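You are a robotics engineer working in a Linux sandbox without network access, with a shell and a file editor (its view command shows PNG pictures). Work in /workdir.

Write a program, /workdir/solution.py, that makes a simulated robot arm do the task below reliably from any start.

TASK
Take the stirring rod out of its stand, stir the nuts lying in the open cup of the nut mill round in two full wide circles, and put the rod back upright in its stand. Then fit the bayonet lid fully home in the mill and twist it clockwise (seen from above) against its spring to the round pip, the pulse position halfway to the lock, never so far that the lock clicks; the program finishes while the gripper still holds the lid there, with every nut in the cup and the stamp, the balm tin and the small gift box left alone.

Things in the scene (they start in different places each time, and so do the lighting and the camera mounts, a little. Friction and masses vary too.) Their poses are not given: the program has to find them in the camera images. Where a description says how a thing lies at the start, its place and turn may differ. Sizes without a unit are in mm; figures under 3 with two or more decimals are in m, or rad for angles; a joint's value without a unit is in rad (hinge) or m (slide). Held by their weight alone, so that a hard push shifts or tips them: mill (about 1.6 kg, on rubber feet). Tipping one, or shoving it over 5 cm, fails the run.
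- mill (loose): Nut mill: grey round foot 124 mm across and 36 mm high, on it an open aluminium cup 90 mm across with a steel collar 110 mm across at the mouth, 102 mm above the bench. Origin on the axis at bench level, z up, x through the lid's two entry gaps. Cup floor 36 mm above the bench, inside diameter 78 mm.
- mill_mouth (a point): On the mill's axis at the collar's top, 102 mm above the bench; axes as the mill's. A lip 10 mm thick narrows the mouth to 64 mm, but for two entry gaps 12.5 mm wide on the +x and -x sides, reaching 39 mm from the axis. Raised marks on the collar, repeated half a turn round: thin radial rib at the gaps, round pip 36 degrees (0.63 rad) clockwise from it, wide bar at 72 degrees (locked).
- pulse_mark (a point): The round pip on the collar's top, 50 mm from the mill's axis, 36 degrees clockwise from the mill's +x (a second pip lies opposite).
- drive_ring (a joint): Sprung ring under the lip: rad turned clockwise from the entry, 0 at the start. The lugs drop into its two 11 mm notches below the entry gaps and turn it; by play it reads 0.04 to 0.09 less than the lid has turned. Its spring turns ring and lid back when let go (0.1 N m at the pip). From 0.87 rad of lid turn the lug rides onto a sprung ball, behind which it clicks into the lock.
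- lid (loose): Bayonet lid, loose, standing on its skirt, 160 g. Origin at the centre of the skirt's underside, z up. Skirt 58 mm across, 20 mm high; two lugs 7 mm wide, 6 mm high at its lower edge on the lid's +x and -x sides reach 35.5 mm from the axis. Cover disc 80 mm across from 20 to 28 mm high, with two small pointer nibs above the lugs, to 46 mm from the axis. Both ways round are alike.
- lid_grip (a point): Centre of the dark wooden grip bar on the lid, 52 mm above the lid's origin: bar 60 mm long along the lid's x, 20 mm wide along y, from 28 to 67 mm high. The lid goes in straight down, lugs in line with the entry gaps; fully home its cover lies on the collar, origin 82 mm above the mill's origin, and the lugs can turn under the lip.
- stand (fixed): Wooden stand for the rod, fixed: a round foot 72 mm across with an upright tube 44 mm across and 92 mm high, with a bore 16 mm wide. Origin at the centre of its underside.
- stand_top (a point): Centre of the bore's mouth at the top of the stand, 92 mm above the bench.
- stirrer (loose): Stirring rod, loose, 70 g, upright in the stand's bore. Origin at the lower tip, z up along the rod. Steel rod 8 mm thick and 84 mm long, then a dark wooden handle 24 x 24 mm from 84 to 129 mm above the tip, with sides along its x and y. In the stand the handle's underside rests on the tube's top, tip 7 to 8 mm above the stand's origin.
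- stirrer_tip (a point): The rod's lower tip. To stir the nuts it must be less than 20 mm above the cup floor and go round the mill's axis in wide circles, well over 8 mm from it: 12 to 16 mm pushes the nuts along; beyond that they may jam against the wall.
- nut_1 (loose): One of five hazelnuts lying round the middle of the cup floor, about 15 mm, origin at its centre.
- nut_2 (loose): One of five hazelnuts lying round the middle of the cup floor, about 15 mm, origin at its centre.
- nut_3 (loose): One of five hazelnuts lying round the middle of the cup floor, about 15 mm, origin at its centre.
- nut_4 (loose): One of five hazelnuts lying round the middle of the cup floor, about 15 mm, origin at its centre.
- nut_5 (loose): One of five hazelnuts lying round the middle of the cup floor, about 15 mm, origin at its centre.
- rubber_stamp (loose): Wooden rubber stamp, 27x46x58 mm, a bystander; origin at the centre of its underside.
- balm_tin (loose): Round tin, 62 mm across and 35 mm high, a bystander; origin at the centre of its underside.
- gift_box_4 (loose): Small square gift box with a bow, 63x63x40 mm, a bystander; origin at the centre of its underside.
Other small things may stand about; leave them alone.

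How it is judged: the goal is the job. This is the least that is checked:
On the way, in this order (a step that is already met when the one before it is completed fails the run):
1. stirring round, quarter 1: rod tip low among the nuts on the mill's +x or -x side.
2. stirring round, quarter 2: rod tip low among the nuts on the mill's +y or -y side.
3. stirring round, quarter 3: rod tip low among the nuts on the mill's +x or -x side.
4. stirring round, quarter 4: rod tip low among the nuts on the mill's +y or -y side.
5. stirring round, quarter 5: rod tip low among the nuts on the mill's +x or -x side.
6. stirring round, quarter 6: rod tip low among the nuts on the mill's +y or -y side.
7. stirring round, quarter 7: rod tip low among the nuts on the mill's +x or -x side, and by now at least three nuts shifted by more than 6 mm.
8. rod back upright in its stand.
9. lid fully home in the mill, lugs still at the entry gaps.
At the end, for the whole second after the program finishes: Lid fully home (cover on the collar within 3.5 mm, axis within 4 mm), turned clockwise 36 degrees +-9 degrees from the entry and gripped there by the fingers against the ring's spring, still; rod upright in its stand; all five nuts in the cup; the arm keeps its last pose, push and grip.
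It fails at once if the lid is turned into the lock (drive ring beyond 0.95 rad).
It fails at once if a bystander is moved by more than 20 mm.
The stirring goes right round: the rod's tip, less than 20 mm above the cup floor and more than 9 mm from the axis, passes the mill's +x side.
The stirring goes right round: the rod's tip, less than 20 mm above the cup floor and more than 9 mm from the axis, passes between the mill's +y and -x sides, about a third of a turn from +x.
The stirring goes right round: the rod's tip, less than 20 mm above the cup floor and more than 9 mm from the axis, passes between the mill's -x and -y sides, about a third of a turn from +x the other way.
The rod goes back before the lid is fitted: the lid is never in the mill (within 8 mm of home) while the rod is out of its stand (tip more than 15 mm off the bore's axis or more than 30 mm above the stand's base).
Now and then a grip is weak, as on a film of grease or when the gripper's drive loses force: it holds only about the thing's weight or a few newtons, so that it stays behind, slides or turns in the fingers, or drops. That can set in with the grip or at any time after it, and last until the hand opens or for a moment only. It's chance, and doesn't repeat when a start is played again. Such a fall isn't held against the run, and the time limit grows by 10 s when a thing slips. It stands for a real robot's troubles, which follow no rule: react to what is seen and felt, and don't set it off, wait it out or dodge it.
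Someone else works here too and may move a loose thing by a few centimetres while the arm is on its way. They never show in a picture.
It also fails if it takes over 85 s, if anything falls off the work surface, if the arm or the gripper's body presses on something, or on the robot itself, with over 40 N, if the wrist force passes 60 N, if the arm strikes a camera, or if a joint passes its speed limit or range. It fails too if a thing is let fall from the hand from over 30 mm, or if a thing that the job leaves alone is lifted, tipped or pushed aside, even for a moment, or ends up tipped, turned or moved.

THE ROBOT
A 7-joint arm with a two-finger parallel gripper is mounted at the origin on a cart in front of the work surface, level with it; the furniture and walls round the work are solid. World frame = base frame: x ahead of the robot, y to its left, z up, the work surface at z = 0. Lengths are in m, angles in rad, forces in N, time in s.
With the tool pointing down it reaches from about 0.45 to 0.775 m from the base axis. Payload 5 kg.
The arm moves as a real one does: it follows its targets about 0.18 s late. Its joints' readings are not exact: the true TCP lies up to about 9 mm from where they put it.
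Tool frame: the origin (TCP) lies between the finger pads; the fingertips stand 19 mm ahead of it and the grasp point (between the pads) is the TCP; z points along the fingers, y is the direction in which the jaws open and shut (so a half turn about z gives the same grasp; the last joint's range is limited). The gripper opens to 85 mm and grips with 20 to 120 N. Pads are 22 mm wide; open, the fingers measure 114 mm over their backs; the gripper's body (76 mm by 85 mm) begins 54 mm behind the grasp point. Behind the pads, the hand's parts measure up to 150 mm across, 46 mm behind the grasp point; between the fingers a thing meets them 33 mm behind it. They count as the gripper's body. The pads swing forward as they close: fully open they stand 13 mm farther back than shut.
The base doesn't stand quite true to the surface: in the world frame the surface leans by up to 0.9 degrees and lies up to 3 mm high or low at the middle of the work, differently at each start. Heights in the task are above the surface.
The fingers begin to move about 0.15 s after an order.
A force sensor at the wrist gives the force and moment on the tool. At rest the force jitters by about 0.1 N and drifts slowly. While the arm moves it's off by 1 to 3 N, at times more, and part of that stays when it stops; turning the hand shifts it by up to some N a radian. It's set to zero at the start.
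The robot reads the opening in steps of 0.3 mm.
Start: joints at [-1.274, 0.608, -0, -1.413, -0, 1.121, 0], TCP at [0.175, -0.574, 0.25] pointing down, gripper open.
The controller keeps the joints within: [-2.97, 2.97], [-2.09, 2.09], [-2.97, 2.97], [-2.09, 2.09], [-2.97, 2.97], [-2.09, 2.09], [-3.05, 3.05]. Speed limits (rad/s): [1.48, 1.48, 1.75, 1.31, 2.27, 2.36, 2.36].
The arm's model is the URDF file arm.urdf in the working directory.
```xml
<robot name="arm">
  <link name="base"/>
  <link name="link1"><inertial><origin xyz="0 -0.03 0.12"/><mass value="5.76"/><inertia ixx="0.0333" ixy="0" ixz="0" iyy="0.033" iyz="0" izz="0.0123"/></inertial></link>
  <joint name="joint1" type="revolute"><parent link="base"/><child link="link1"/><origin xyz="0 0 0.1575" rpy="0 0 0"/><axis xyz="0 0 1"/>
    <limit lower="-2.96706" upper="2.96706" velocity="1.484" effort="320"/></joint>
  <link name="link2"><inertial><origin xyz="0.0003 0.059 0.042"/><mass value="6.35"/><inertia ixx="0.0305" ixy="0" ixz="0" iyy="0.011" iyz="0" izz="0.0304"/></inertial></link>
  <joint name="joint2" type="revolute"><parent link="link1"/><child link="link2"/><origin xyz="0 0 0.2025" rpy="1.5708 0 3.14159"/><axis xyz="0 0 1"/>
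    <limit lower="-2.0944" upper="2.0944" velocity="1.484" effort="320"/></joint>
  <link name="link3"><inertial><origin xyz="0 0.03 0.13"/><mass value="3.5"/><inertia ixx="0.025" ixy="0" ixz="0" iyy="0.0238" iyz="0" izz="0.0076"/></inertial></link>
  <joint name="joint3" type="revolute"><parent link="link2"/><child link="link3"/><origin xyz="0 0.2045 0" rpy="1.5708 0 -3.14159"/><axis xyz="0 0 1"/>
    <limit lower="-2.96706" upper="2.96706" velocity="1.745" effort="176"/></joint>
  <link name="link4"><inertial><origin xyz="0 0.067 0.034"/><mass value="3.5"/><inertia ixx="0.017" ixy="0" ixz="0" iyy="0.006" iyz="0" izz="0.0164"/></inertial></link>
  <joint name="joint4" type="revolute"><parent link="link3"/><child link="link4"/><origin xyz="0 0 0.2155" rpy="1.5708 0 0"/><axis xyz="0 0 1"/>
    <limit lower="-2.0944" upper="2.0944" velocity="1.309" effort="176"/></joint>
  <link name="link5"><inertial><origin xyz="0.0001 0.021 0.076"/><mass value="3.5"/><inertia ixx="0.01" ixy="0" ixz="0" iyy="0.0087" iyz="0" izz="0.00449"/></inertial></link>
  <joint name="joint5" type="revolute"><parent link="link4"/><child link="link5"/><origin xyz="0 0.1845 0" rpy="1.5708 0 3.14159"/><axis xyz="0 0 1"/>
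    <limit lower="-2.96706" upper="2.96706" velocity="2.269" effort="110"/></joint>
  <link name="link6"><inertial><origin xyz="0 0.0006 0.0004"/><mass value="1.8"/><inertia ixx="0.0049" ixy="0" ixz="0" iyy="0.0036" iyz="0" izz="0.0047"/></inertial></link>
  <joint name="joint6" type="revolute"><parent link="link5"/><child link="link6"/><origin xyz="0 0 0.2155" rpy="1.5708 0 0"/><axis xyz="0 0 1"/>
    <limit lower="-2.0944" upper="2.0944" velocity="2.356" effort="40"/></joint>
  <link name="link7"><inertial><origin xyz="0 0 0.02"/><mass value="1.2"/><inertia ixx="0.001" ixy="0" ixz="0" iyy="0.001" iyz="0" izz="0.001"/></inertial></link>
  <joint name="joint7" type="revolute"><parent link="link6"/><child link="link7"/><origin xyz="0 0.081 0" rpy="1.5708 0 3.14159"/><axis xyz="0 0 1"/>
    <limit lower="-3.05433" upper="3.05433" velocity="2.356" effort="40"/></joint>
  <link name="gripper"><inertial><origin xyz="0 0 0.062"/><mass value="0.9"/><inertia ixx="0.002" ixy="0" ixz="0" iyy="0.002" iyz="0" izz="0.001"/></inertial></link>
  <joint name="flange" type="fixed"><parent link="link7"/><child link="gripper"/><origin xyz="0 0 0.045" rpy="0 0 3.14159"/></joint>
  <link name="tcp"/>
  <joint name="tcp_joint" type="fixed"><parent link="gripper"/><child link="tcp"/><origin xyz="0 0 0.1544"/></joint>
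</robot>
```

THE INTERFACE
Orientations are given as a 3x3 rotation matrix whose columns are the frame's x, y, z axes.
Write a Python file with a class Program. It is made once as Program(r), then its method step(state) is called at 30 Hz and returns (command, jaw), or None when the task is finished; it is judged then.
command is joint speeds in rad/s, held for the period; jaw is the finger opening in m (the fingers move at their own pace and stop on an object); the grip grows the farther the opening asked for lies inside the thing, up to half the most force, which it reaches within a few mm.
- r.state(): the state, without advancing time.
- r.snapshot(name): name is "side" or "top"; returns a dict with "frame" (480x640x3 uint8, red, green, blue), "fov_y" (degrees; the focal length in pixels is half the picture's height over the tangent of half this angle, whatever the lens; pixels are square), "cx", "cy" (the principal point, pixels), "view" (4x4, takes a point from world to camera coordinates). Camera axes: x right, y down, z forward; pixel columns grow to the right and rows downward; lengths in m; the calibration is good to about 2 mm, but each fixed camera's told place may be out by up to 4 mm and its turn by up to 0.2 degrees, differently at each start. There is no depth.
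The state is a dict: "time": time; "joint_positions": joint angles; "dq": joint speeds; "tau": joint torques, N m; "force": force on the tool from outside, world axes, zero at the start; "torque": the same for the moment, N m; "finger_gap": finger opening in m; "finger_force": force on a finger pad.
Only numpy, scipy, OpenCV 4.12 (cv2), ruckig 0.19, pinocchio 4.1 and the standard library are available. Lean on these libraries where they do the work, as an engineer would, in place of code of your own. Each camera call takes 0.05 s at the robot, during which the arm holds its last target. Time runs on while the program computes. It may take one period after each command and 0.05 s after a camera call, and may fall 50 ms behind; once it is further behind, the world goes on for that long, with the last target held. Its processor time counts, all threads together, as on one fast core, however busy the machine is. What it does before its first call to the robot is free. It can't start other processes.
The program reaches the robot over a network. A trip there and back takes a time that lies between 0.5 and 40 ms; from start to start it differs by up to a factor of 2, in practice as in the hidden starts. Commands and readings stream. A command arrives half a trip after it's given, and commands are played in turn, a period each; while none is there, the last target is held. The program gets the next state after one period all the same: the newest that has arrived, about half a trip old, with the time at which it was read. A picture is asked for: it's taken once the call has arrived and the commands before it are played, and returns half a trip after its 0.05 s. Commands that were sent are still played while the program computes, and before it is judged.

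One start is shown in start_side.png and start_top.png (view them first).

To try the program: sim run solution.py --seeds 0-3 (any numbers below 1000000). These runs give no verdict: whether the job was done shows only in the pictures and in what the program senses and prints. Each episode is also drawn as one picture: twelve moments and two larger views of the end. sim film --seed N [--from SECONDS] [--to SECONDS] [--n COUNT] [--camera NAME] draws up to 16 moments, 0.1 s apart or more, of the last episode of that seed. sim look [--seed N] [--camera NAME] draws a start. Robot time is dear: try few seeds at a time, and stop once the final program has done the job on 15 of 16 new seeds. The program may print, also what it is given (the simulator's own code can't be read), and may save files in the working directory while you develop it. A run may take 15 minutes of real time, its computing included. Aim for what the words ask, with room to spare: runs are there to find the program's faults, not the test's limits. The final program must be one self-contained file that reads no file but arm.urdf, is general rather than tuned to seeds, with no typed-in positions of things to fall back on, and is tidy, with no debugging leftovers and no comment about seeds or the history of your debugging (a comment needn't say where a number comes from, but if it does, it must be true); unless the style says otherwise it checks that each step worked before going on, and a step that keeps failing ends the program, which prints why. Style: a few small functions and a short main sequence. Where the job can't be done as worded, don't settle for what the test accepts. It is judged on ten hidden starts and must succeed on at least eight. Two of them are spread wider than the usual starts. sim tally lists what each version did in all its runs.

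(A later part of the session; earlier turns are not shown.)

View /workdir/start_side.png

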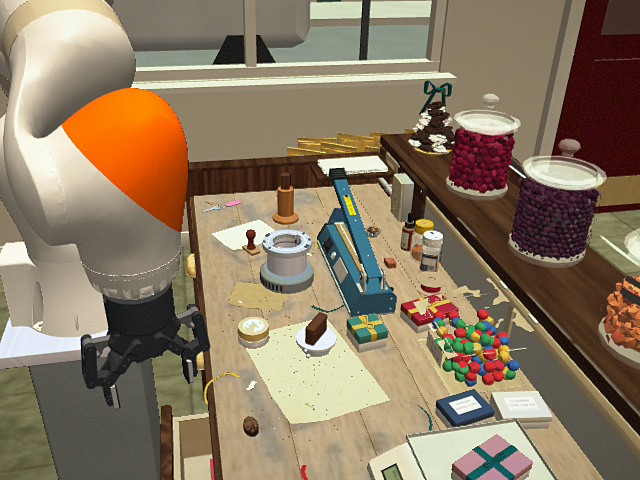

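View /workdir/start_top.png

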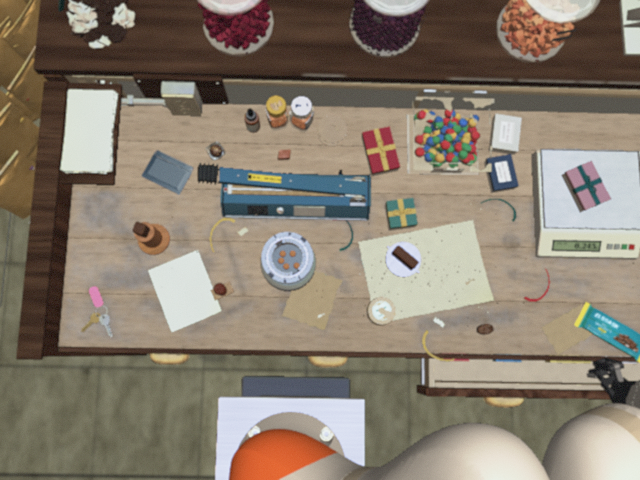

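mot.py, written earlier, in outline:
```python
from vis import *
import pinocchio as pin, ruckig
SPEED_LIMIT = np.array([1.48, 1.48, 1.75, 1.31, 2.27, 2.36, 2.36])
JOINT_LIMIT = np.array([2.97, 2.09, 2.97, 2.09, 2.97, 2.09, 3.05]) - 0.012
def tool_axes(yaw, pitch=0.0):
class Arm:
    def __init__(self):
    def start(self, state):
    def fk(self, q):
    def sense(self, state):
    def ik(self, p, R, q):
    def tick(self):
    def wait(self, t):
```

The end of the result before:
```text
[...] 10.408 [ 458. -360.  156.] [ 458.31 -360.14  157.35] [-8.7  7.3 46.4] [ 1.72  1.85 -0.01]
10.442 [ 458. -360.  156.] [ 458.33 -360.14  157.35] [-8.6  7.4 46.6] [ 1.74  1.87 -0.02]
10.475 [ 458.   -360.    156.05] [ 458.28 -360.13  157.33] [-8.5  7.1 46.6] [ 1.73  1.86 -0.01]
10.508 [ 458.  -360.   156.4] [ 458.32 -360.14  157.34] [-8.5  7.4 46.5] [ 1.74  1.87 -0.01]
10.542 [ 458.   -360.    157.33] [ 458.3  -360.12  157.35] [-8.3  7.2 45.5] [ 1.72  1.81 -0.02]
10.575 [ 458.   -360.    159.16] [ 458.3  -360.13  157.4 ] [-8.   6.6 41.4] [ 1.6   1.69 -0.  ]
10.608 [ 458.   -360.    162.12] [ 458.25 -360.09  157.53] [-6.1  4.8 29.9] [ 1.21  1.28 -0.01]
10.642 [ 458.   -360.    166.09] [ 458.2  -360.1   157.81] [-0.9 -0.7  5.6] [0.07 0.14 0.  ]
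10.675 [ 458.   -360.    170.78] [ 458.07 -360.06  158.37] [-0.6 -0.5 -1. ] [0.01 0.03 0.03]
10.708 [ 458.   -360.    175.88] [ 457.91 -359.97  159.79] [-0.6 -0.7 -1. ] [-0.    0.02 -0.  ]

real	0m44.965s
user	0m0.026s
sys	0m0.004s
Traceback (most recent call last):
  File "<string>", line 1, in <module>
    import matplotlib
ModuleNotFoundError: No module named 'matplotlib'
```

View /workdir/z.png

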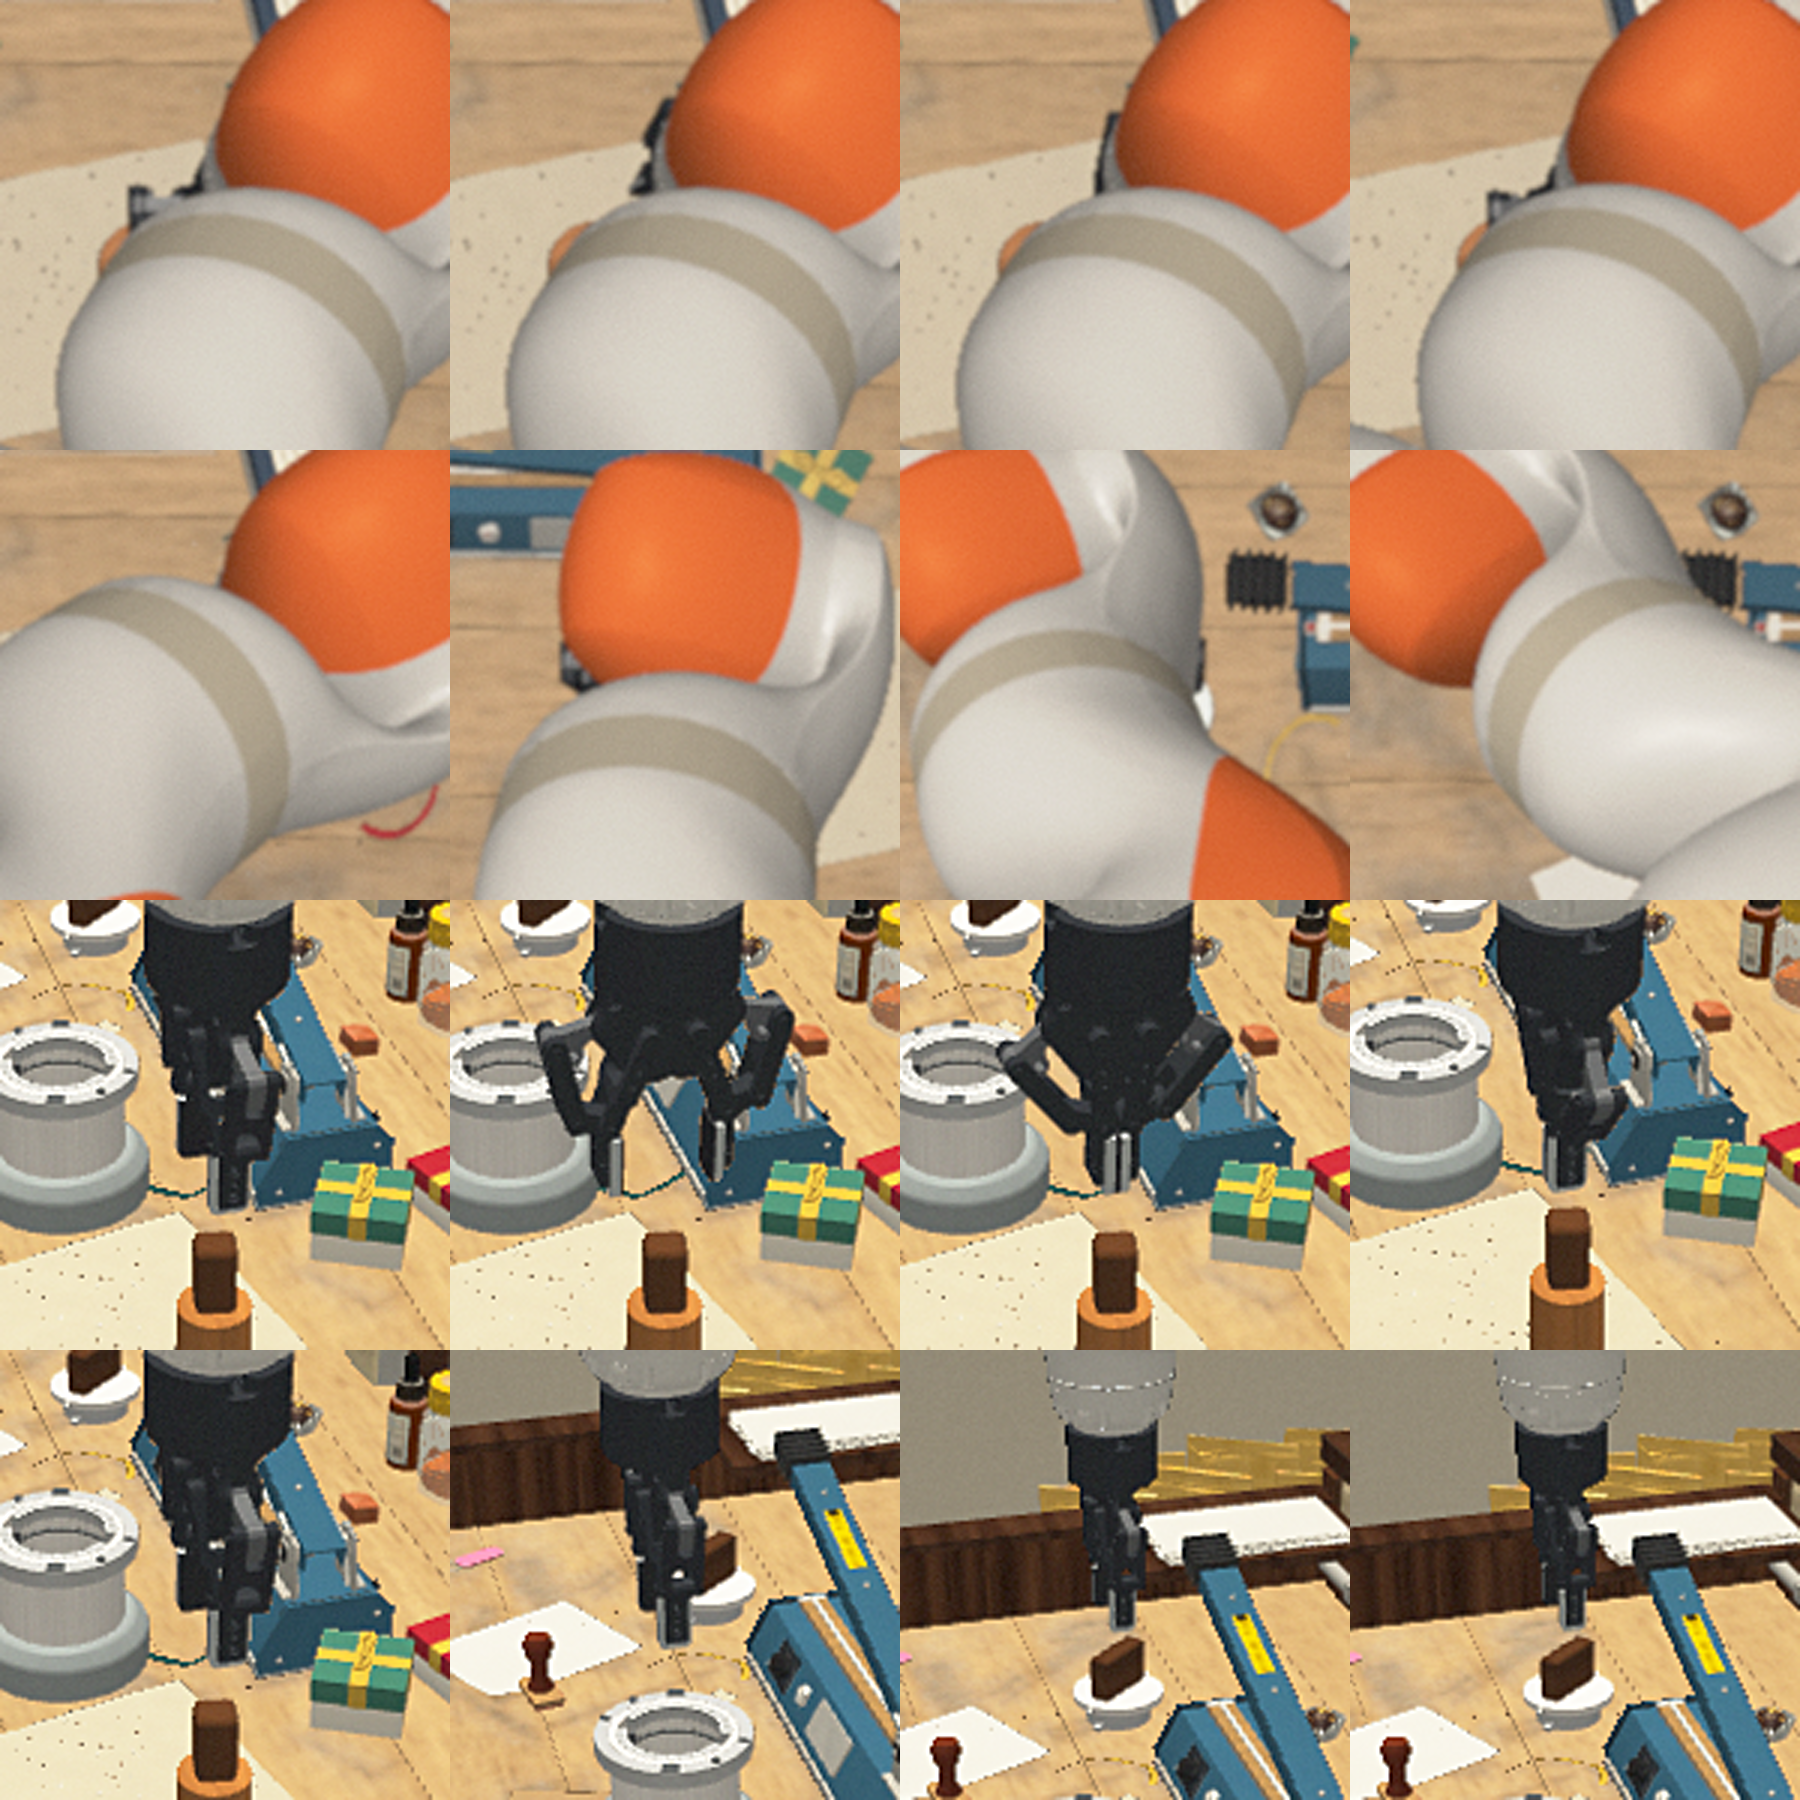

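```bash
cd /workdir; cat > v2.py <<'E'
import pickle
from mot import *
log,shots=pickle.load(open('e1.pk','rb')); a=Arm()
row=[]
for i in (0,3,4,6,7):
    sh=shots[i]; v=View(sh[2]); p,R=a.fk(sh[3]['joint_positions']); c=np.round(v.project(p+[0,0,.095])); k=5; w,h=40,100
    im=cv2.resize(cv2.getRectSubPix(sh[2]['frame'],(2*w+1,2*h+1),tuple(c)),None,fx=k,fy=k,interpolation=cv2.INTER_NEAREST)[...,::-1]
    im=(255*(im/255)**.6).astype(np.uint8)
    for r,z in((.0375,.1544),(.0375,.11),(.011,-.019)):
      for u in v.project(circle(r,z,v.eye-p)[0]+p): cv2.circle(im,tuple(np.round((u-c+[w,h]+.5)*k-.5).astype(int)),1,(0,255,0),-1)
    row.append(im)
cv2.imwrite('z.png',np.hstack(row))
T,S=View(shots[0][1]),View(shots[0][2])
def tri(a,b):
    r1,r2=T.ray(np.array(a)),S.ray(np.array(b)); t=np.linalg.lstsq(np.c_[r1,-r2],S.eye-T.eye,rcond=None)[0]; return T.eye+t[0]*r1,S.eye+t[1]*r2
print(tri((222,180),(335,160)),T.eye,S.eye)
E
python v2.py
```

View /workdir/z.png

```text
(array([0.59982389, 0.17119667, 0.19328658]), array([0.59819583, 0.17151691, 0.19287286])) [ 0.25827777 -0.02566417  1.38493346] [ 0.20115396 -1.15327142  0.7298157 ]
```

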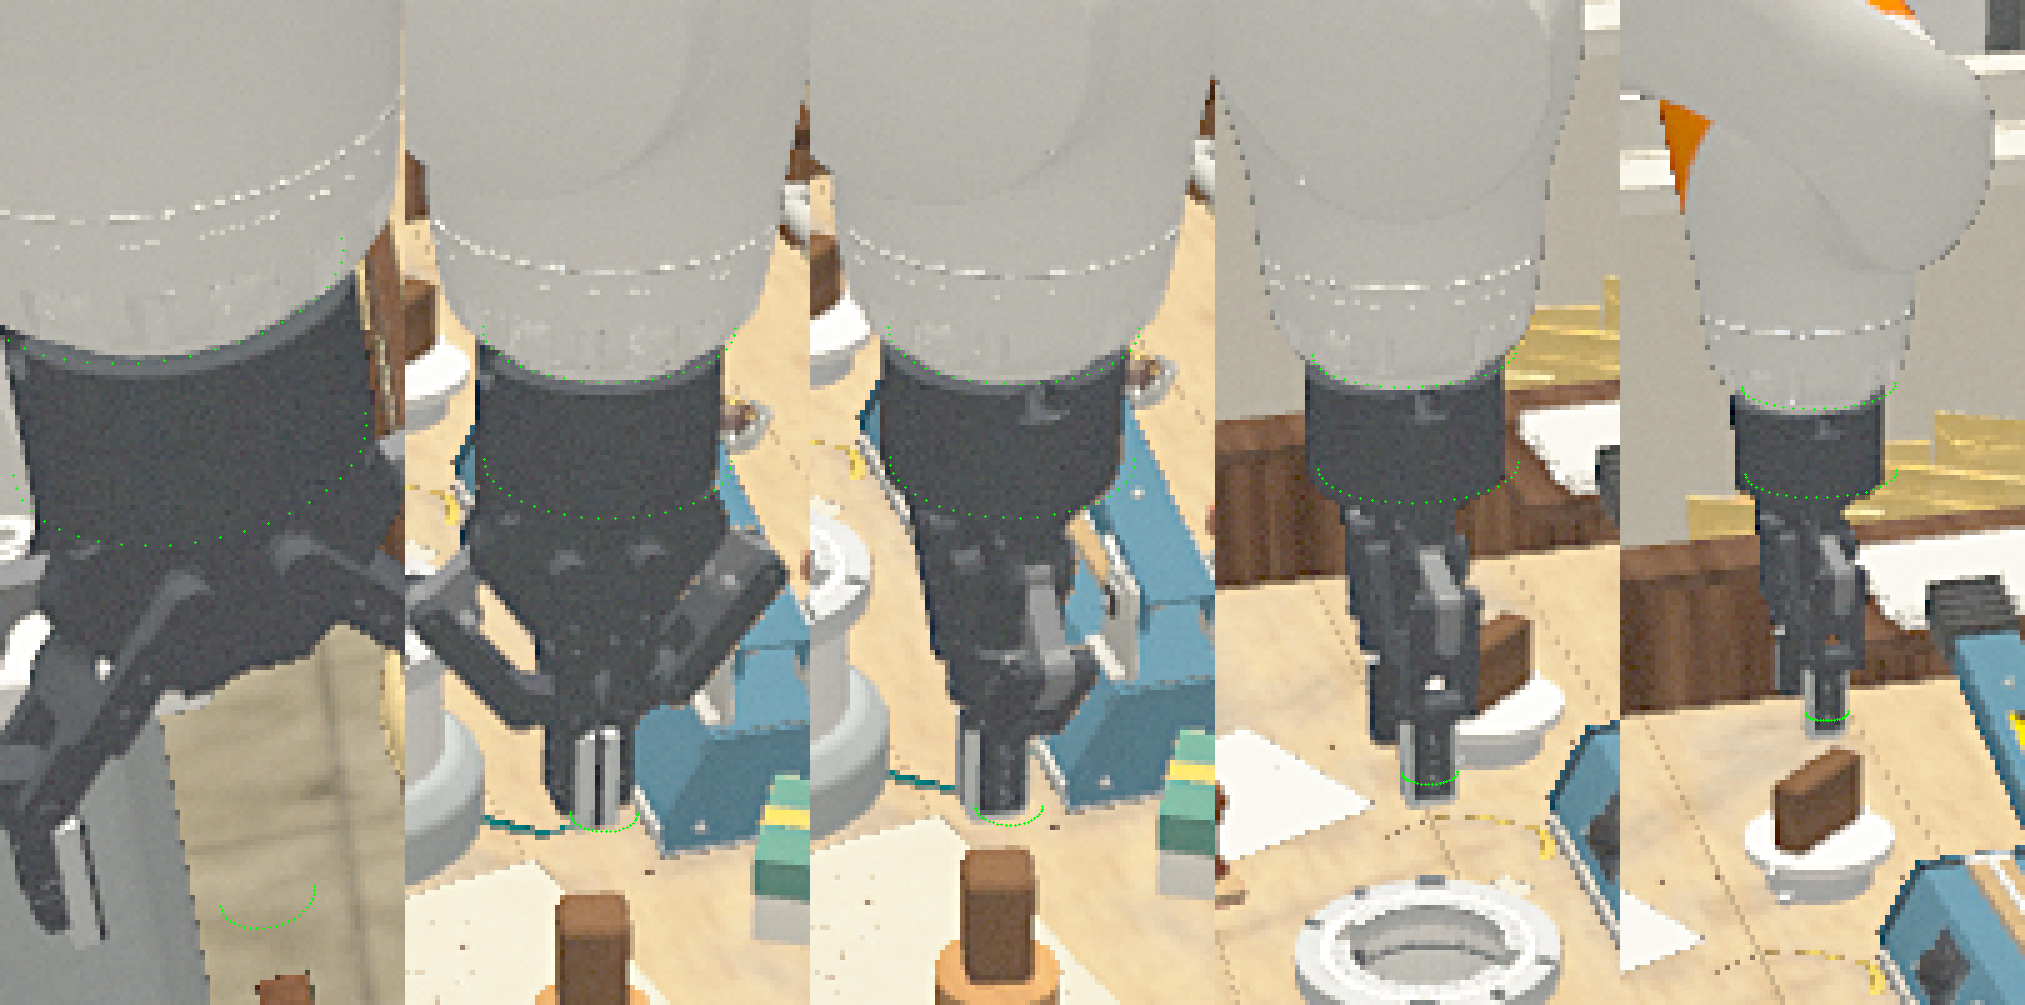

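```bash
cd /workdir; cat > solution.py <<'E'
"""Stir the nuts in the mill, put the rod back, fit the lid and hold it at the pulse mark."""
from dataclasses import dataclass

import cv2
import numpy as np
import pinocchio as pin
import ruckig
from scipy.optimize import lsq_linear

cv2.setNumThreads(1)

DT = 1 / 30
UP = np.array([0.0, 0.0, 1.0])
SPEED_LIMIT = np.array([1.48, 1.48, 1.75, 1.31, 2.27, 2.36, 2.36])
JOINT_LIMIT = np.array([2.97, 2.09, 2.97, 2.09, 2.97, 2.09, 3.05]) - 0.01

FINGERTIP = 0.019
FLANGE = 0.1544
COLLAR, CUP_FLOOR, MOUTH_RADIUS = 0.102, 0.036, 0.032
STAND_TOP = 0.092
ROD_RADIUS, SHAFT, ROD_LENGTH, HANDLE = 0.004, 0.084, 0.129, 0.024
ROD_REST = STAND_TOP - SHAFT
ROD_GRIP = 0.107
BAR, BAR_TOP, LID_HOME, LID_GRIP = 0.020, 0.067, 0.082, 0.054
PULSE = np.radians(36)
STIR_RADIUS, STIR_HEIGHT, STIR_TURNS, STIR_RATE = 0.015, 0.007, 2.2, 2.6
CLEAR = 0.125
EMPTY_CLEAR = 0.25
INNER_LANE = 0.48

AREA_MIN, AREA_MAX, CELL = np.array([0.22, -0.56]), np.array([0.78, 0.56]), 0.002


class Trouble(Exception):
    """A step did not work."""


def unit(v):
    return v / np.linalg.norm(v, axis=-1, keepdims=True)


def turn(yaw):
    return pin.rpy.rpyToMatrix(0.0, 0.0, yaw)


def tool_axes(yaw, pitch=0.0):
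    return pin.rpy.rpyToMatrix(np.pi, -pitch, yaw)


def nearest(angle, to, period):
    return to + (angle - to + period / 2) % period - period / 2


def bearing(p):
    return np.arctan2(p[1], p[0])


# ---------------------------------------------------------------- pictures

class View:
    def __init__(self, shot, shift=0.0):
        self.image = shot["frame"].astype(np.float32)
        f = 0.5 * len(self.image) / np.tan(np.radians(shot["fov_y"]) / 2)
        self.K = np.array([[f, 0, shot["cx"]], [0, f, shot["cy"]], [0, 0, 1]])
        self.R = shot["view"][:3, :3]
        self.eye = shift - self.R.T @ shot["view"][:3, 3]

    def project(self, points):
        h = (points - self.eye) @ (self.K @ self.R).T
        return h[..., :2] / h[..., 2:]

    def sample(self, pixels):
        return cv2.remap(self.image, pixels.astype(np.float32), None, cv2.INTER_LINEAR,
                         borderMode=cv2.BORDER_REPLICATE)

    def across(self, p):
        ray = unit(p - self.eye)
        right = unit(np.cross(ray, UP))
        return np.array([right, np.cross(right, ray)])

    def plan(self, z):
        H = self.K @ self.R @ np.column_stack([[CELL, 0, 0], [0, CELL, 0], np.append(AREA_MIN, z) - self.eye])
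        size = np.round((AREA_MAX - AREA_MIN) / CELL).astype(int)
        return cv2.warpPerspective(self.image, H, tuple(size), flags=cv2.INTER_LINEAR | cv2.WARP_INVERSE_MAP,
                                   borderMode=cv2.BORDER_REPLICATE)


def polar_grid(radius):
    n = int(radius / CELL) + 3
    y, x = np.mgrid[-n:n + 1, -n:n + 1] * CELL
    return np.hypot(x, y), np.arctan2(y, x)


def circle_map(view, radius, z):
    plan = view.plan(z)
    gx, gy = cv2.Sobel(plan, -1, 1, 0, scale=1 / 8), cv2.Sobel(plan, -1, 0, 1, scale=1 / 8)
    xx, yy, xy = (cv2.transform(a, np.ones((1, 3))) for a in (gx * gx, gy * gy, gx * gy))
    strength = xx + yy + 60
    r, angle = polar_grid(radius)
    ring = np.exp(-0.5 * ((r - radius) / 0.0015) ** 2)
    return (cv2.filter2D((xx - yy) / strength, -1, ring * np.cos(2 * angle))
            + cv2.filter2D(2 * xy / strength, -1, ring * np.sin(2 * angle))) / ring.sum()


def dark_map(view, z, core, inner, outer):
    grey = cv2.cvtColor(view.plan(z), cv2.COLOR_RGB2GRAY)
    r, _ = polar_grid(outer)
    middle, around = (cv2.filter2D(grey, -1, k / k.sum()) for k in (r <= core, (r >= inner) & (r <= outer)))
    return (around - middle) / (around + 20)


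def mill_map(view):
    return circle_map(view, 0.055, COLLAR) + 0.7 * (circle_map(view, MOUTH_RADIUS, COLLAR) + circle_map(view, 0.062, 0.015))


def stand_map(view):
    return circle_map(view, 0.036, 0.010) + circle_map(view, 0.022, STAND_TOP) + dark_map(view, 0.137, 0.010, 0.018, 0.030)


def lid_map(view):
    return circle_map(view, 0.040, 0.028) + 1.5 * dark_map(view, 0.055, 0.009, 0.028, 0.038)


def peaks(score, count):
    for _ in range(count):
        cell = cv2.minMaxLoc(score)[3]
        cv2.circle(score, cell, 15, -1, -1)
        yield AREA_MIN + np.array(cell) * CELL


def arc(radius, z, towards, half=np.pi / 2):
    a = bearing(towards) + np.linspace(-half, half, max(5, int(half * radius / 0.002)))
    c, s = np.cos(a), np.sin(a)
    return np.column_stack([radius * c, radius * s, z + 0 * a]), np.column_stack([-s, c, 0 * a])


def segment(a, b):
    n = max(2, int(np.linalg.norm(b - a) / 0.003))
    return a + np.linspace(0.2, 0.8, n)[:, None] * (b - a), np.tile(unit(b - a), (n, 1))


def flanks(radius, z0, z1, eye):
    side = radius * unit(np.array([-eye[1], eye[0], 0]))
    return [segment(s + z0 * UP, s + z1 * UP) for s in (side, -side)]


def block(half_x, half_y, z0, z1, eye):
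    x, y, z, c = half_x - 0.001, half_y - 0.001, z1 - 0.001, 0.002
    quarter = np.array([[x - c, y, z0], [x, y - c, z0], [x - c, y, z - c], [x, y - c, z - c], [x - c, y - c, z]])
    corners = np.vstack([quarter * [i, j, 1] for i in (-1, 1) for j in (-1, 1)])
    flat = unit(corners - eye) @ np.linalg.svd(eye[None])[2][1:].T
    hull = corners[cv2.convexHull(1000 * flat.astype(np.float32), returnPoints=False).ravel()]
    return [segment(a, b) for a, b in zip(hull, np.roll(hull, 1, 0)) if np.linalg.norm(a - b) > 0.008]


def from_side(eye):
    return unit(eye)[2] < 0.8


def mill_outline(eye):
    mouth = [arc(0.055, COLLAR, eye, np.pi), arc(MOUTH_RADIUS, COLLAR, -eye)]
    return mouth + (flanks(0.045, 0.04, 0.075, eye) + [arc(0.062, 0.002, eye)] if from_side(eye) else [])


def stand_outline(eye):
    rims = [arc(0.036, 0.010, eye, 2.0), arc(0.022, STAND_TOP, eye)]
    return rims + (flanks(0.022, 0.015, STAND_TOP, eye) if from_side(eye) else [])


def handle_outline(eye):
    return block(HANDLE / 2, HANDLE / 2, SHAFT, ROD_LENGTH, eye)


def shaft_outline(eye):
    return flanks(ROD_RADIUS, -0.015, 0.085, eye) + [arc(ROD_RADIUS, 0, eye, 0.5)]


def lid_outline(eye):
    return block(0.030, BAR / 2, 0.028, BAR_TOP, eye) + [arc(0.040, 0.028, eye, 2.0 if from_side(eye) else np.pi)]


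def held_lid_outline(eye):
    return [arc(0.040, 0.028, eye, 2.1), arc(0.029, 0, eye, 1.2)]


def wrist_outline(eye):
    return flanks(0.0375, 0.110, 0.145, eye) + [arc(0.040, FLANGE + 0.002, eye, 1.0)]


def find_edges(view, outline, p, R, reach):
    points, tangents = map(np.vstack, zip(*outline((view.eye - p) @ R)))
    pixels = view.project(points @ R.T + p)
    along = unit(view.project((points + 1e-4 * tangents) @ R.T + p) - pixels)
    normal = along[:, ::-1] * [1, -1]
    s = np.arange(-reach - 1, reach + 1.01, 0.25)
    profile = sum(view.sample((pixels + k * along)[:, None] + s[:, None] * normal[:, None]) for k in (-0.7, 0, 0.7)) / 3
    step = np.linalg.norm(profile[:, 6:] - profile[:, :-6], axis=2)
    s, before, here, after = s[4:-4], step[:, :-2], step[:, 1:-1], step[:, 2:]
    merit = (here >= before) * (here >= after) * np.sqrt(here) * np.exp(-0.5 * (s / reach) ** 2)
    best = np.arange(len(points)), merit.argmax(1)
    a, b, c = before[best], here[best], after[best]
    miss = s[best[1]] + 0.25 * np.clip(0.5 * (a - c) / np.minimum(a - 2 * b + c, -1e-6), -1, 1)
    return points, normal, pixels + miss[:, None] * normal, np.minimum(b / 40, 1) * (merit[best] > 0), miss


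def fit(view, outline, pose_of, x, reaches=(3, 2, 1.5)):
    x = np.array(x, float)
    for reach in reaches:
        points, normal, edges, weight, _ = find_edges(view, outline, *pose_of(x), reach)

        def misses(x):
            p, R = pose_of(x)
            return np.sum((view.project(points @ R.T + p) - edges) * normal, axis=1)

        r = misses(x)
        J = np.column_stack([(misses(x + d) - r) / 1e-5 for d in 1e-5 * np.eye(len(x))])
        dx = np.zeros_like(x)
        for _ in range(5):
            JW = J.T * weight / (1 + ((r + J @ dx) / (0.35 * reach)) ** 2)
            dx = -np.linalg.solve(JW @ J + 10 * np.eye(len(x)), JW @ r)
        x += dx
    *_, weight, miss = find_edges(view, outline, *pose_of(x), 1.5)
    return x, np.mean(weight * np.exp(-0.5 * (miss / 0.6) ** 2))


def best_fit(view, outline, pose_of, starts):
    rough = max((fit(view, outline, pose_of, x, (3, 2)) for x in starts), key=lambda found: found[1])
    return fit(view, outline, pose_of, rough[0], (2, 1.5))


def grid(*axes):
    return np.stack(np.meshgrid(*axes), -1).reshape(-1, len(axes))


@dataclass
class Thing:
    p: np.ndarray
    yaw: float
    quality: float


def find_from_top(view, name, score, outline, z, yaws=(0.0,)):
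    starts = [[*xy, yaw] for xy in peaks(score(view), 2) for yaw in yaws]
    x, quality = best_fit(view, outline, lambda x: (np.array([x[0], x[1], z]), turn(x[2])), starts)
    if quality < 0.5:
        raise Trouble(f"cannot see the {name}")
    return Thing(np.array([x[0], x[1], z]), x[2], quality)


def fit_from_side(view, outline, thing, axes, spread):
    R = turn(thing.yaw)
    starts = grid(*(np.linspace(-s, s, 1 + 2 * round(s / 0.008)) for s in spread))
    x, quality = best_fit(view, outline, lambda x: (thing.p + x @ axes, R), starts)
    return Thing(thing.p + x @ axes, thing.yaw, quality)


def triangulate(top, side, outline, thing, spread):
    axes = np.array([side.across(thing.p)[0], unit(top.eye - thing.p)])
    return fit_from_side(side, outline, thing, axes, spread)


def mill_yaw(view, p):
    degrees = np.arange(360.0)
    a, r = np.radians(degrees), np.linspace(0.048, 0.052, 5)[:, None]
    ring = p + np.stack([r * np.cos(a), r * np.sin(a), COLLAR + 0.001 + 0 * r * a], -1)
    grey = view.sample(view.project(ring)).mean((0, 2))
    dark = np.clip(1 - grey / np.median(grey), -0.05, 0.5)
    marks = sum(depth * np.exp(-0.5 * (nearest(degrees + at, 0, 180) / width) ** 2)
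                for at, width, depth in ((0, 1.8, 0.7), (36, 2.3, 0.8), (72, 4.0, 1.0)))
    match = np.array([np.roll(unit(marks - marks.mean()), k) for k in range(180)]) @ unit(dark - dark.mean())
    k = match.argmax()
    a, b, c = match[k - 1], match[k], match[(k + 1) % 180]
    return nearest(np.radians(k + 0.5 * (a - c) / (a - 2 * b + c)), 0, np.pi), b


# ---------------------------------------------------------------- the arm

class Arm:
    def __init__(self, model, state):
        self.model, self.data, self.tcp = model, model.createData(), model.getFrameId("tcp")
        self.error = np.zeros(10)
        self.doubt = np.diag([0.004 ** 2] * 10)
        self.q, self.state, self.jaw = state["joint_positions"].copy(), state, 0.085
        self.steer(np.zeros(3))
        self.yaw, self.pitch = bearing(self.pose(self.q)[1][:, 0]), 0.0

    def pose(self, q=None):
        q = self.state["joint_positions"] if q is None else q
        pin.framesForwardKinematics(self.model, self.data, q + self.error[:7])
        frame = self.data.oMf[self.tcp]
        return frame.translation + self.error[7:], frame.rotation.copy()

    def position(self, q=None):
        p, R = self.pose(q)
        return p + R @ self.point

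    def jacobian(self, q, lever):
        J = pin.computeFrameJacobian(self.model, self.data, q + self.error[:7], self.tcp, pin.LOCAL_WORLD_ALIGNED)
        J[:3] -= pin.skew(lever) @ J[3:]
        return J

    def steer(self, point):
        self.point = np.array(point, float)
        self.p = self.position(self.q)

    def calibrate(self, lever, directions, misses, sigma):
        H = directions @ np.hstack([self.jacobian(self.state["joint_positions"], lever)[:3], np.eye(3)])
        gain = self.doubt @ H.T @ np.linalg.inv(H @ self.doubt @ H.T + sigma ** 2 * np.eye(len(H)))
        self.error += gain @ misses
        self.doubt -= gain @ H @ self.doubt
        self.steer(self.point)

    def tick(self):
        q, goal, weights = self.q.copy(), tool_axes(self.yaw, self.pitch), np.array([1, 1, 1, 0.03, 0.03, 0.03])
        for _ in range(2):
            p, R = self.pose(q)
            lever = R @ self.point
            A = np.vstack([weights[:, None] * self.jacobian(q, lever), 0.01 * np.eye(7)[2], 1e-3 * np.eye(7)])
            b = np.r_[weights * np.r_[self.p - p - lever, pin.log3(goal @ R.T)], -0.01 * q[2], np.zeros(7)]
            q += lsq_linear(A, b, (-JOINT_LIMIT - q, JOINT_LIMIT - q), method="bvls").x
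        speeds = (q - self.q) / DT
        speeds /= max(1.0, np.max(np.abs(speeds) / (0.85 * SPEED_LIMIT)))
        self.q = self.q + speeds * DT
        return speeds, self.jaw

    def wait(self, seconds):
        for _ in range(round(seconds / DT)):
            yield self.tick()

    def settle(self):
        for _ in range(30):
            if np.linalg.norm(self.position() - self.p) < 0.0003 and np.abs(self.state["dq"]).max() < 0.01:
                break
            yield self.tick()

    def tare(self):
        readings = []
        for _ in range(4):
            yield self.tick()
            readings.append(np.r_[self.state["force"], self.state["torque"]])
        self.zero = np.mean(readings, axis=0)

    def force(self):
        return self.state["force"] - self.zero[:3]

    def move(self, *path, yaw=None, pitch=None, speed=0.4):
        def polar(p, yaw, pitch):
            return np.array([np.hypot(p[0], p[1]), bearing(p), p[2], yaw - bearing(p), pitch])

        planner, goal, step = ruckig.Ruckig(5, DT), ruckig.InputParameter(5), ruckig.OutputParameter(5)
        goal.current_position = polar(self.p, self.yaw, self.pitch)
        goal.max_velocity = [min(speed, 0.25), 2 * speed, min(speed, 0.3), 1.7, 0.8]
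        goal.max_acceleration, goal.max_jerk = [1.0, 2.0, 1.0, 5.0, 3.0], [8.0, 16.0, 8.0, 40.0, 20.0]
        goal.synchronization = ruckig.Synchronization.Phase
        yaw, pitch = self.yaw if yaw is None else yaw, self.pitch if pitch is None else pitch
        for n, p in enumerate(path, 1):
            lifting = n == 1 and len(path) > 1
            goal.target_position = polar(p, self.yaw, self.pitch) if lifting else polar(p, yaw, pitch)
            while True:
                working = planner.update(goal, step) == ruckig.Result.Working
                step.pass_to_input(goal)
                radius, angle, z, twist, self.pitch = step.new_position
                self.p, self.yaw = np.array([radius * np.cos(angle), radius * np.sin(angle), z]), twist + angle
                yield self.tick()
                if not working or n < len(path) and np.linalg.norm(self.p - p) < 0.012:
                    break
        yield from self.settle()

    def travel(self, p, height, yaw=None, pitch=None):
        height = max(height, p[2])
        path = [np.append(self.p[:2], max(height, self.p[2]))]
        for end in (self.p[:2], p[:2]):
            if height < EMPTY_CLEAR and np.linalg.norm(end) > INNER_LANE + 0.04 and np.linalg.norm(p[:2] - self.p[:2]) > 0.1:
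                path.append(np.append(INNER_LANE * unit(end), height))
        yield from self.move(*path, np.append(p[:2], height), p, yaw=yaw, pitch=pitch)

    def touch(self, direction, distance, speed=0.008, limit=2.5):
        yield from self.tare()
        ticks = max(1, round(distance / speed / DT))
        for n in range(ticks + 6):
            if -self.force() @ direction > limit or np.linalg.norm(self.force()) > 3 * limit:
                contact = self.position()
                self.p = contact - 0.001 * direction
                yield from self.wait(0.2)
                return contact
            if n < ticks:
                self.p = self.p + direction * distance / ticks
            yield self.tick()
        return None

    def comply(self, press=0.0):
        force = self.force() - press * UP
        force = np.sign(force) * np.maximum(np.abs(force) - 0.7, 0)
        self.p = self.p + np.clip(force * [2.5e-4, 2.5e-4, 0.8e-4], -0.01, 0.01) * DT

    def grip(self, width):
        yield from self.tare()
        while self.jaw > width - 0.012:
            self.jaw -= DT * (0.025 if abs(self.jaw - width - 0.005) < 0.007 else 0.08)
            self.comply()
            yield self.tick()
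        for _ in range(12):
            self.comply()
            yield self.tick()

    def holds(self, width):
        return abs(self.state["finger_gap"] - width) < 0.003 and self.state["finger_force"] > 15

    def open(self, gap):
        self.jaw = gap
        for _ in range(30):
            yield self.tick()
            if abs(self.state["finger_gap"] - gap) < 0.003:
                break


# ---------------------------------------------------------------- the job

class Program:
    def __init__(self, robot):
        model = pin.buildModelFromUrdf("arm.urdf")
        self.robot, self.arm = robot, Arm(model, robot.state())
        self.top_shift = np.zeros(3)
        self.script = self.main()

    def step(self, state):
        self.arm.state = state
        try:
            return next(self.script, None)
        except Trouble as trouble:
            self.say(f"stopping: {trouble}")
            return None

    def say(self, text):
        print(f"{self.arm.state['time']:5.1f} s  {text}")

    def look(self, name):
        return View(self.robot.snapshot(name), self.top_shift if name == "top" else 0.0)

    def main(self):
        self.survey()
        yield from self.take_rod()
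        yield from self.stir()
        yield from self.return_rod()
        yield from self.take_lid()
        yield from self.seat_lid()
        yield from self.twist_lid()
        self.say("done")

    def survey(self):
        top, side = self.look("top"), self.look("side")
        seen = find_from_top(top, "mill", mill_map, mill_outline, 0.0)
        self.mill = triangulate(top, side, mill_outline, seen, (0.008, 0.008))
        right = side.across(seen.p)[0]
        self.top_shift = right * ((self.mill.p - seen.p - unit(top.eye - seen.p) * (self.mill.p[2]) / unit(top.eye - seen.p)[2]) @ right)
        top.eye = top.eye + self.top_shift
        self.mill.yaw, match = mill_yaw(top, self.mill.p)
        z = self.mill.p[2]
        seen = find_from_top(top, "stand", stand_map, stand_outline, z)
        self.stand = triangulate(top, side, stand_outline, seen, (0, 0.006))
        rest = self.stand.p + ROD_REST * UP
        x, quality = best_fit(top, handle_outline, lambda x: (rest + [x[0], x[1], 0], turn(x[2])), grid([0], [0], np.arange(6) * np.pi / 12))
        self.rod_yaw = x[2]
        seen = find_from_top(top, "lid", lid_map, lid_outline, z, np.arange(8) * np.pi / 8)
        self.lid = triangulate(top, side, lid_outline, seen, (0, 0.005))
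        self.say(f"mill {self.mill} {match:.2f} stand {self.stand} rod {x} {quality:.2f} lid {seen} {self.lid}")

    def sight_hand(self, side):
        arm = self.arm
        p, R = arm.pose()
        axes, upright = side.across(p), R @ tool_axes(0).T
        arm.doubt[7:, 7:] += 0.001 ** 2 * np.eye(3)
        x, quality = best_fit(side, wrist_outline, lambda x: (p + x @ axes, upright), grid([-0.008, 0, 0.008], [-0.008, 0, 0.008]))
        self.say(f"hand {x * 1e3} {quality:.2f}")
        if quality > 0.5:
            arm.calibrate(-FLANGE * R[:, 2], axes, x, 0.0006)

    def sight_held(self, side, outline, spread):
        arm = self.arm
        p, R = arm.pose()

        def pose_of(x):
            return p + R @ [x[0], 0, x[1]], R @ tool_axes(0, x[2]).T

        starts = grid(*spread) + [arm.point[0], arm.point[2], arm.pitch]
        x, quality = best_fit(side, outline, pose_of, starts)
        self.say(f"held {x * [1e3, 1e3, 57.3]} {quality:.2f}")
        arm.steer([x[0], 0, x[1]])

    def take_rod(self):
        arm = self.arm
        top = self.stand.p + (ROD_REST + ROD_LENGTH) * UP
        yaw = self.rod_yaw = nearest(self.rod_yaw, -0.2, np.pi / 2)
        arm.jaw = 0.0
        yield from arm.travel(top + (FINGERTIP + 0.025) * UP, EMPTY_CLEAR, yaw)
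        self.sight_hand(self.look("side"))
        yield from arm.move(top + (FINGERTIP + 0.008) * UP)
        contact = yield from arm.touch(-UP, 0.02, 0.006)
        if contact is None:
            raise Trouble("no rod in the stand")
        miss = top[2] + FINGERTIP - contact[2]
        self.say(f"touch {miss * 1e3:.1f}")
        arm.calibrate(np.zeros(3), UP[None], [miss], 0.0004)
        yield from arm.move(top + (FINGERTIP + 0.004) * UP)
        yield from arm.open(0.052)
        yield from arm.move(self.stand.p + (ROD_REST + ROD_GRIP) * UP, speed=0.08)
        yield from arm.grip(HANDLE)
        self.say(f"grip {arm.state['finger_gap']} {arm.state['finger_force']} {(arm.p - self.stand.p) * 1e3}")
        arm.steer([0, 0, ROD_GRIP])
        self.bore = arm.p.copy()
        yield from arm.move(self.bore + (SHAFT + 0.02) * UP, speed=0.15)
        self.sight_held(self.look("side"), shaft_outline, ([-0.004, 0, 0.004], [0], [0]))

    def stir(self):
        arm, mill = self.arm, self.mill
        yield from arm.travel(mill.p + (COLLAR + 0.03) * UP, CLEAR, mill.yaw)
        side = self.look("side")
        self.say(f"mill now {fit_from_side(side, mill_outline, mill, np.eye(3)[:2], (0, 0))}")
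        self.sight_hand(side)
        self.sight_held(side, shaft_outline, ([-0.004, 0, 0.004], [0], [0]))
        centre, sideways = mill.p + (COLLAR - 0.014) * UP, turn(mill.yaw)[:, 1]
        yield from arm.move(centre)
        contacts = []
        for direction, margin in ((sideways, 0.008), (-sideways, 0.004)):
            free = MOUTH_RADIUS - ROD_RADIUS
            start = contacts[0] + (2 * free - margin) * direction if contacts else centre + (free - margin) * direction
            yield from arm.move(start)
            contact = yield from arm.touch(direction, 2.5 * margin, limit=1.5)
            if contact is None:
                raise Trouble("no lip")
            contacts.append(contact)
        miss = (centre - np.mean(contacts, axis=0)) @ sideways
        self.say(f"lip miss {miss * 1e3:.1f} width {np.linalg.norm(contacts[0] - contacts[1]) * 1e3:.1f}")
        arm.calibrate(arm.pose()[1] @ arm.point, sideways[None], [miss], 0.0004)
        angle = mill.yaw - np.pi / 2

        def on_circle(radius, height):
            return mill.p + turn(angle) @ [radius, 0, CUP_FLOOR + height]

        height, radius, stirred = 0.022, STIR_RADIUS, 0.0
        yield from arm.move(on_circle(radius, 0.05), on_circle(radius, height), speed=0.15)
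        yield from arm.tare()
        while stirred < 2 * np.pi * STIR_TURNS:
            force = arm.force()
            height = max(STIR_HEIGHT, height + DT * (0.02 if force[2] > 3 else -0.015))
            angle += STIR_RATE * DT
            stirred += STIR_RATE * DT * (height < 0.012)
            arm.p = on_circle(radius, height)
            yield arm.tick()
        yield from arm.settle()
        self.look("side")
        yield from arm.move(on_circle(radius, COLLAR - CUP_FLOOR + 0.03))
        self.sight_held(self.look("side"), shaft_outline, ([-0.004, 0, 0.004], [0], [0]))

    def return_rod(self):
        arm = self.arm
        mouth = self.stand.p + STAND_TOP * UP
        yield from arm.travel(mouth + 0.02 * UP, CLEAR, self.rod_yaw)
        side = self.look("side")
        self.sight_hand(side)
        self.sight_held(side, shaft_outline, ([-0.004, 0, 0.004], [0], [0]))
        yield from arm.move(mouth + 0.005 * UP)
        if (yield from arm.touch(-UP, 0.011, 0.01)) is not None:
            raise Trouble("rod misses bore")
        yield from arm.move(self.stand.p + (ROD_REST + 0.005) * UP, speed=0.1)
        contact = yield from arm.touch(-UP, 0.012, 0.006)
        self.say(f"rod down {(contact - self.stand.p) * 1e3}")
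        yield from arm.open(0.05)
        arm.steer(np.zeros(3))

    def take_lid(self):
        arm, lid = self.arm, self.lid
        yaw = nearest(lid.yaw, bearing(lid.p) / 2, np.pi)
        yield from arm.travel(lid.p + 0.125 * UP, EMPTY_CLEAR, yaw)
        side = self.look("side")
        self.say(f"lid now {fit_from_side(side, lid_outline, lid, np.eye(3)[:2], (0, 0))}")
        self.sight_hand(side)
        yield from arm.move(lid.p + (BAR_TOP + FINGERTIP + 0.002) * UP)
        if (yield from arm.touch(-UP, 0.012, 0.01)) is not None:
            raise Trouble("finger on bar")
        yield from arm.move(lid.p + LID_GRIP * UP, speed=0.08)
        yield from arm.grip(BAR)
        self.say(f"grip {arm.state['finger_gap']} {arm.state['finger_force']}")
        arm.steer([0, 0, LID_GRIP])

    def seat_lid(self):
        arm, mill = self.arm, self.mill
        yield from arm.travel(mill.p + (COLLAR + 0.04) * UP, CLEAR, mill.yaw)
        side = self.look("side")
        self.say(f"mill now {fit_from_side(side, mill_outline, mill, np.eye(3)[:2], (0, 0))}")
        self.sight_hand(side)
        self.sight_held(side, held_lid_outline, ([-0.008, 0, 0.008], [-0.005, 0, 0.005], [0]))
        yield from arm.move(mill.p + (COLLAR + 0.004) * UP)
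        contact = yield from arm.touch(-UP, 0.03, 0.008)
        self.say(f"lid down {(contact - mill.p) * 1e3}")
        if contact[2] - mill.p[2] > LID_HOME + 0.003:
            raise Trouble("lid not home")

    def twist_lid(self):
        arm = self.arm
        yield from arm.tare()
        for _ in range(15):
            arm.comply(4.0)
            yield arm.tick()
        for s in np.linspace(0, np.pi, 45):
            arm.yaw = self.mill.yaw - PULSE * (1 - np.cos(s)) / 2
            arm.comply(4.0)
            yield arm.tick()
        yield from arm.wait(0.5)
        self.look("side")
        self.say(f"twist {arm.force()} {arm.state['torque'] - arm.zero[3:]}")
E
cat > hook.py <<'E'

import pickle as _pk, os as _os, time as _tm
np.set_printoptions(precision=4, suppress=True, linewidth=200)
class _Rec:
    def __init__(s, r, o): s.r, s.o = r, o
    def state(s): return s.r.state()
    def snapshot(s, n):
        a = s.r.snapshot(n); arm = s.o.arm
        s.o._shots.append(dict(name=n, shot=a, state=arm.state, pose=arm.pose(), point=arm.point.copy(), pitch=arm.pitch)); return a
_Base = Program
class Program(_Base):
    def __init__(s, r):
        s._shots, s._log, s._said = [], [], []
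        super().__init__(_Rec(r, s))
    def say(s, t):
        s._said.append((s.arm.state['time'], t)); super().say(t)
    def step(s, st):
        try: out = super().step(st)
        except Exception:
            import traceback; print(traceback.format_exc()); out = None
        s._log.append((st, s.arm.p.copy(), s.arm.position(), s.arm.yaw, s.arm.jaw))
        if out is None or (st['time'] > 83 and not hasattr(s, '_saved')):
            s._saved = 1
            for n in ('side', 'top'): s.robot.snapshot(n)
            things = {k: vars(v) for k, v in vars(s).items() if isinstance(v, Thing)}
            _os.makedirs('runs', exist_ok=True)
            _pk.dump(dict(log=s._log, shots=s._shots, said=s._said, things=things), open(f"runs/r{s._shots[0]['shot']['cx']:.4f}.pk", 'wb'))
            print('file', f"runs/r{s._shots[0]['shot']['cx']:.4f}.pk")
        return out
E
python -c "
from solution import *
print(tool_axes(.3,.2)-turn(.3)@np.diag([1,-1,-1.])@pin.exp3(np.array([0,.2,0])))"
cat solution.py hook.py > dev.py; time sim run dev.py --seeds 0
```

```text
[[ 0.00000000e+00  5.55111512e-17  5.55111512e-17]
 [ 5.55111512e-17 -2.22044605e-16 -1.04083409e-16]
 [ 2.77555756e-17  1.24900090e-16 -2.22044605e-16]]
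seed 0: ran (54.88 s, 0.18 s of it while the program computed)
  peaks (forces smoothed over 0.04 s; joint_speed as a share of its limit): {'wrist_N': 17.53, 'joint_speed': 0.71}
  printed:
      0.0 s  mill Thing(p=array([ 0.4279, -0.0907,  0.0014]), yaw=np.float64(-0.584091856442349), quality=np.float64(0.8700741137468943)) 0.96 stand Thing(p=array([ 0.4545, -0.3592, -0.0028]), yaw=np.float64(0.00010622467626385265), quality=np.float64(0.8051917725167026)) rod [-0.0005 -0.0015  1.3368] 0.93 lid Thing(p=array([0.545 , 0.2725, 0.0014]), yaw=np.float64(0.718913733923163), quality=np.float64(0.9557832866605409)) Thing(p=array([0.5435, 0.2721, 0.0045]), yaw=np.float64(0.718913733923163), quality=np.float64(0.891243264683767))
      2.4 s  hand [-3.4377 -3.4033] 0.68
      4.7 s  touch -1.8
      8.1 s  grip 0.023485 58.31697106361389 [ -0.4813  -1.3846 115.3273]
      9.4 s  held [ -0.0669 106.4053   0.5745] 0.96
     11.8 s  mill now Thing(p=array([ 0.4279, -0.0906,  0.0014]), yaw=np.float64(-0.584091856442349), quality=np.float64(0.8681466399023081))
     11.8 s  hand [-0.3382  1.3608] 0.84
     11.8 s  held [ -1.6789 109.4235   0.8303] 0.96
     17.2 s  lip miss -0.3 width 57.4
     25.7 s  held [ -1.1882 112.8323   0.1845] 0.91
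     28.0 s  hand [0.8946 2.0807] 0.77
     28.0 s  held [ -0.4345 115.5663   0.6392] 0.90
     34.5 s  rod down [-0.085  -0.372   2.0982]
     38.4 s  lid now Thing(p=array([0.5434, 0.272 , 0.0045]), yaw=np.float64(0.718913733923163), quality=np.float64(0.8941919976144608))
     38.4 s  hand [-2.5502 -1.1033] 0.87
     43.0 s  grip 0.019215 58.38236689567566
     46.5 s  mill now Thing(p=array([ 0.4279, -0.0906,  0.0014]), yaw=np.float64(-0.584091856442349), quality=np.float64(0.8094476035754437))
     46.5 s  hand [-0.4292  0.7703] 0.71
     46.5 s  held [-0.2982 62.0868  0.6636] 0.73
     50.8 s  lid down [-0.0509 -0.0251 82.4417]
     53.4 s  twist [2.9162 1.6457 0.2285] [ 0.3283 -0.5903  0.1167]
     53.4 s  done
    file runs/r316.8832.pk
seed 0 drawn, picture: /workdir/pics/film_18_0.png
1 run

real	1m31.455s
user	0m0.026s
sys	0m0.004s
```

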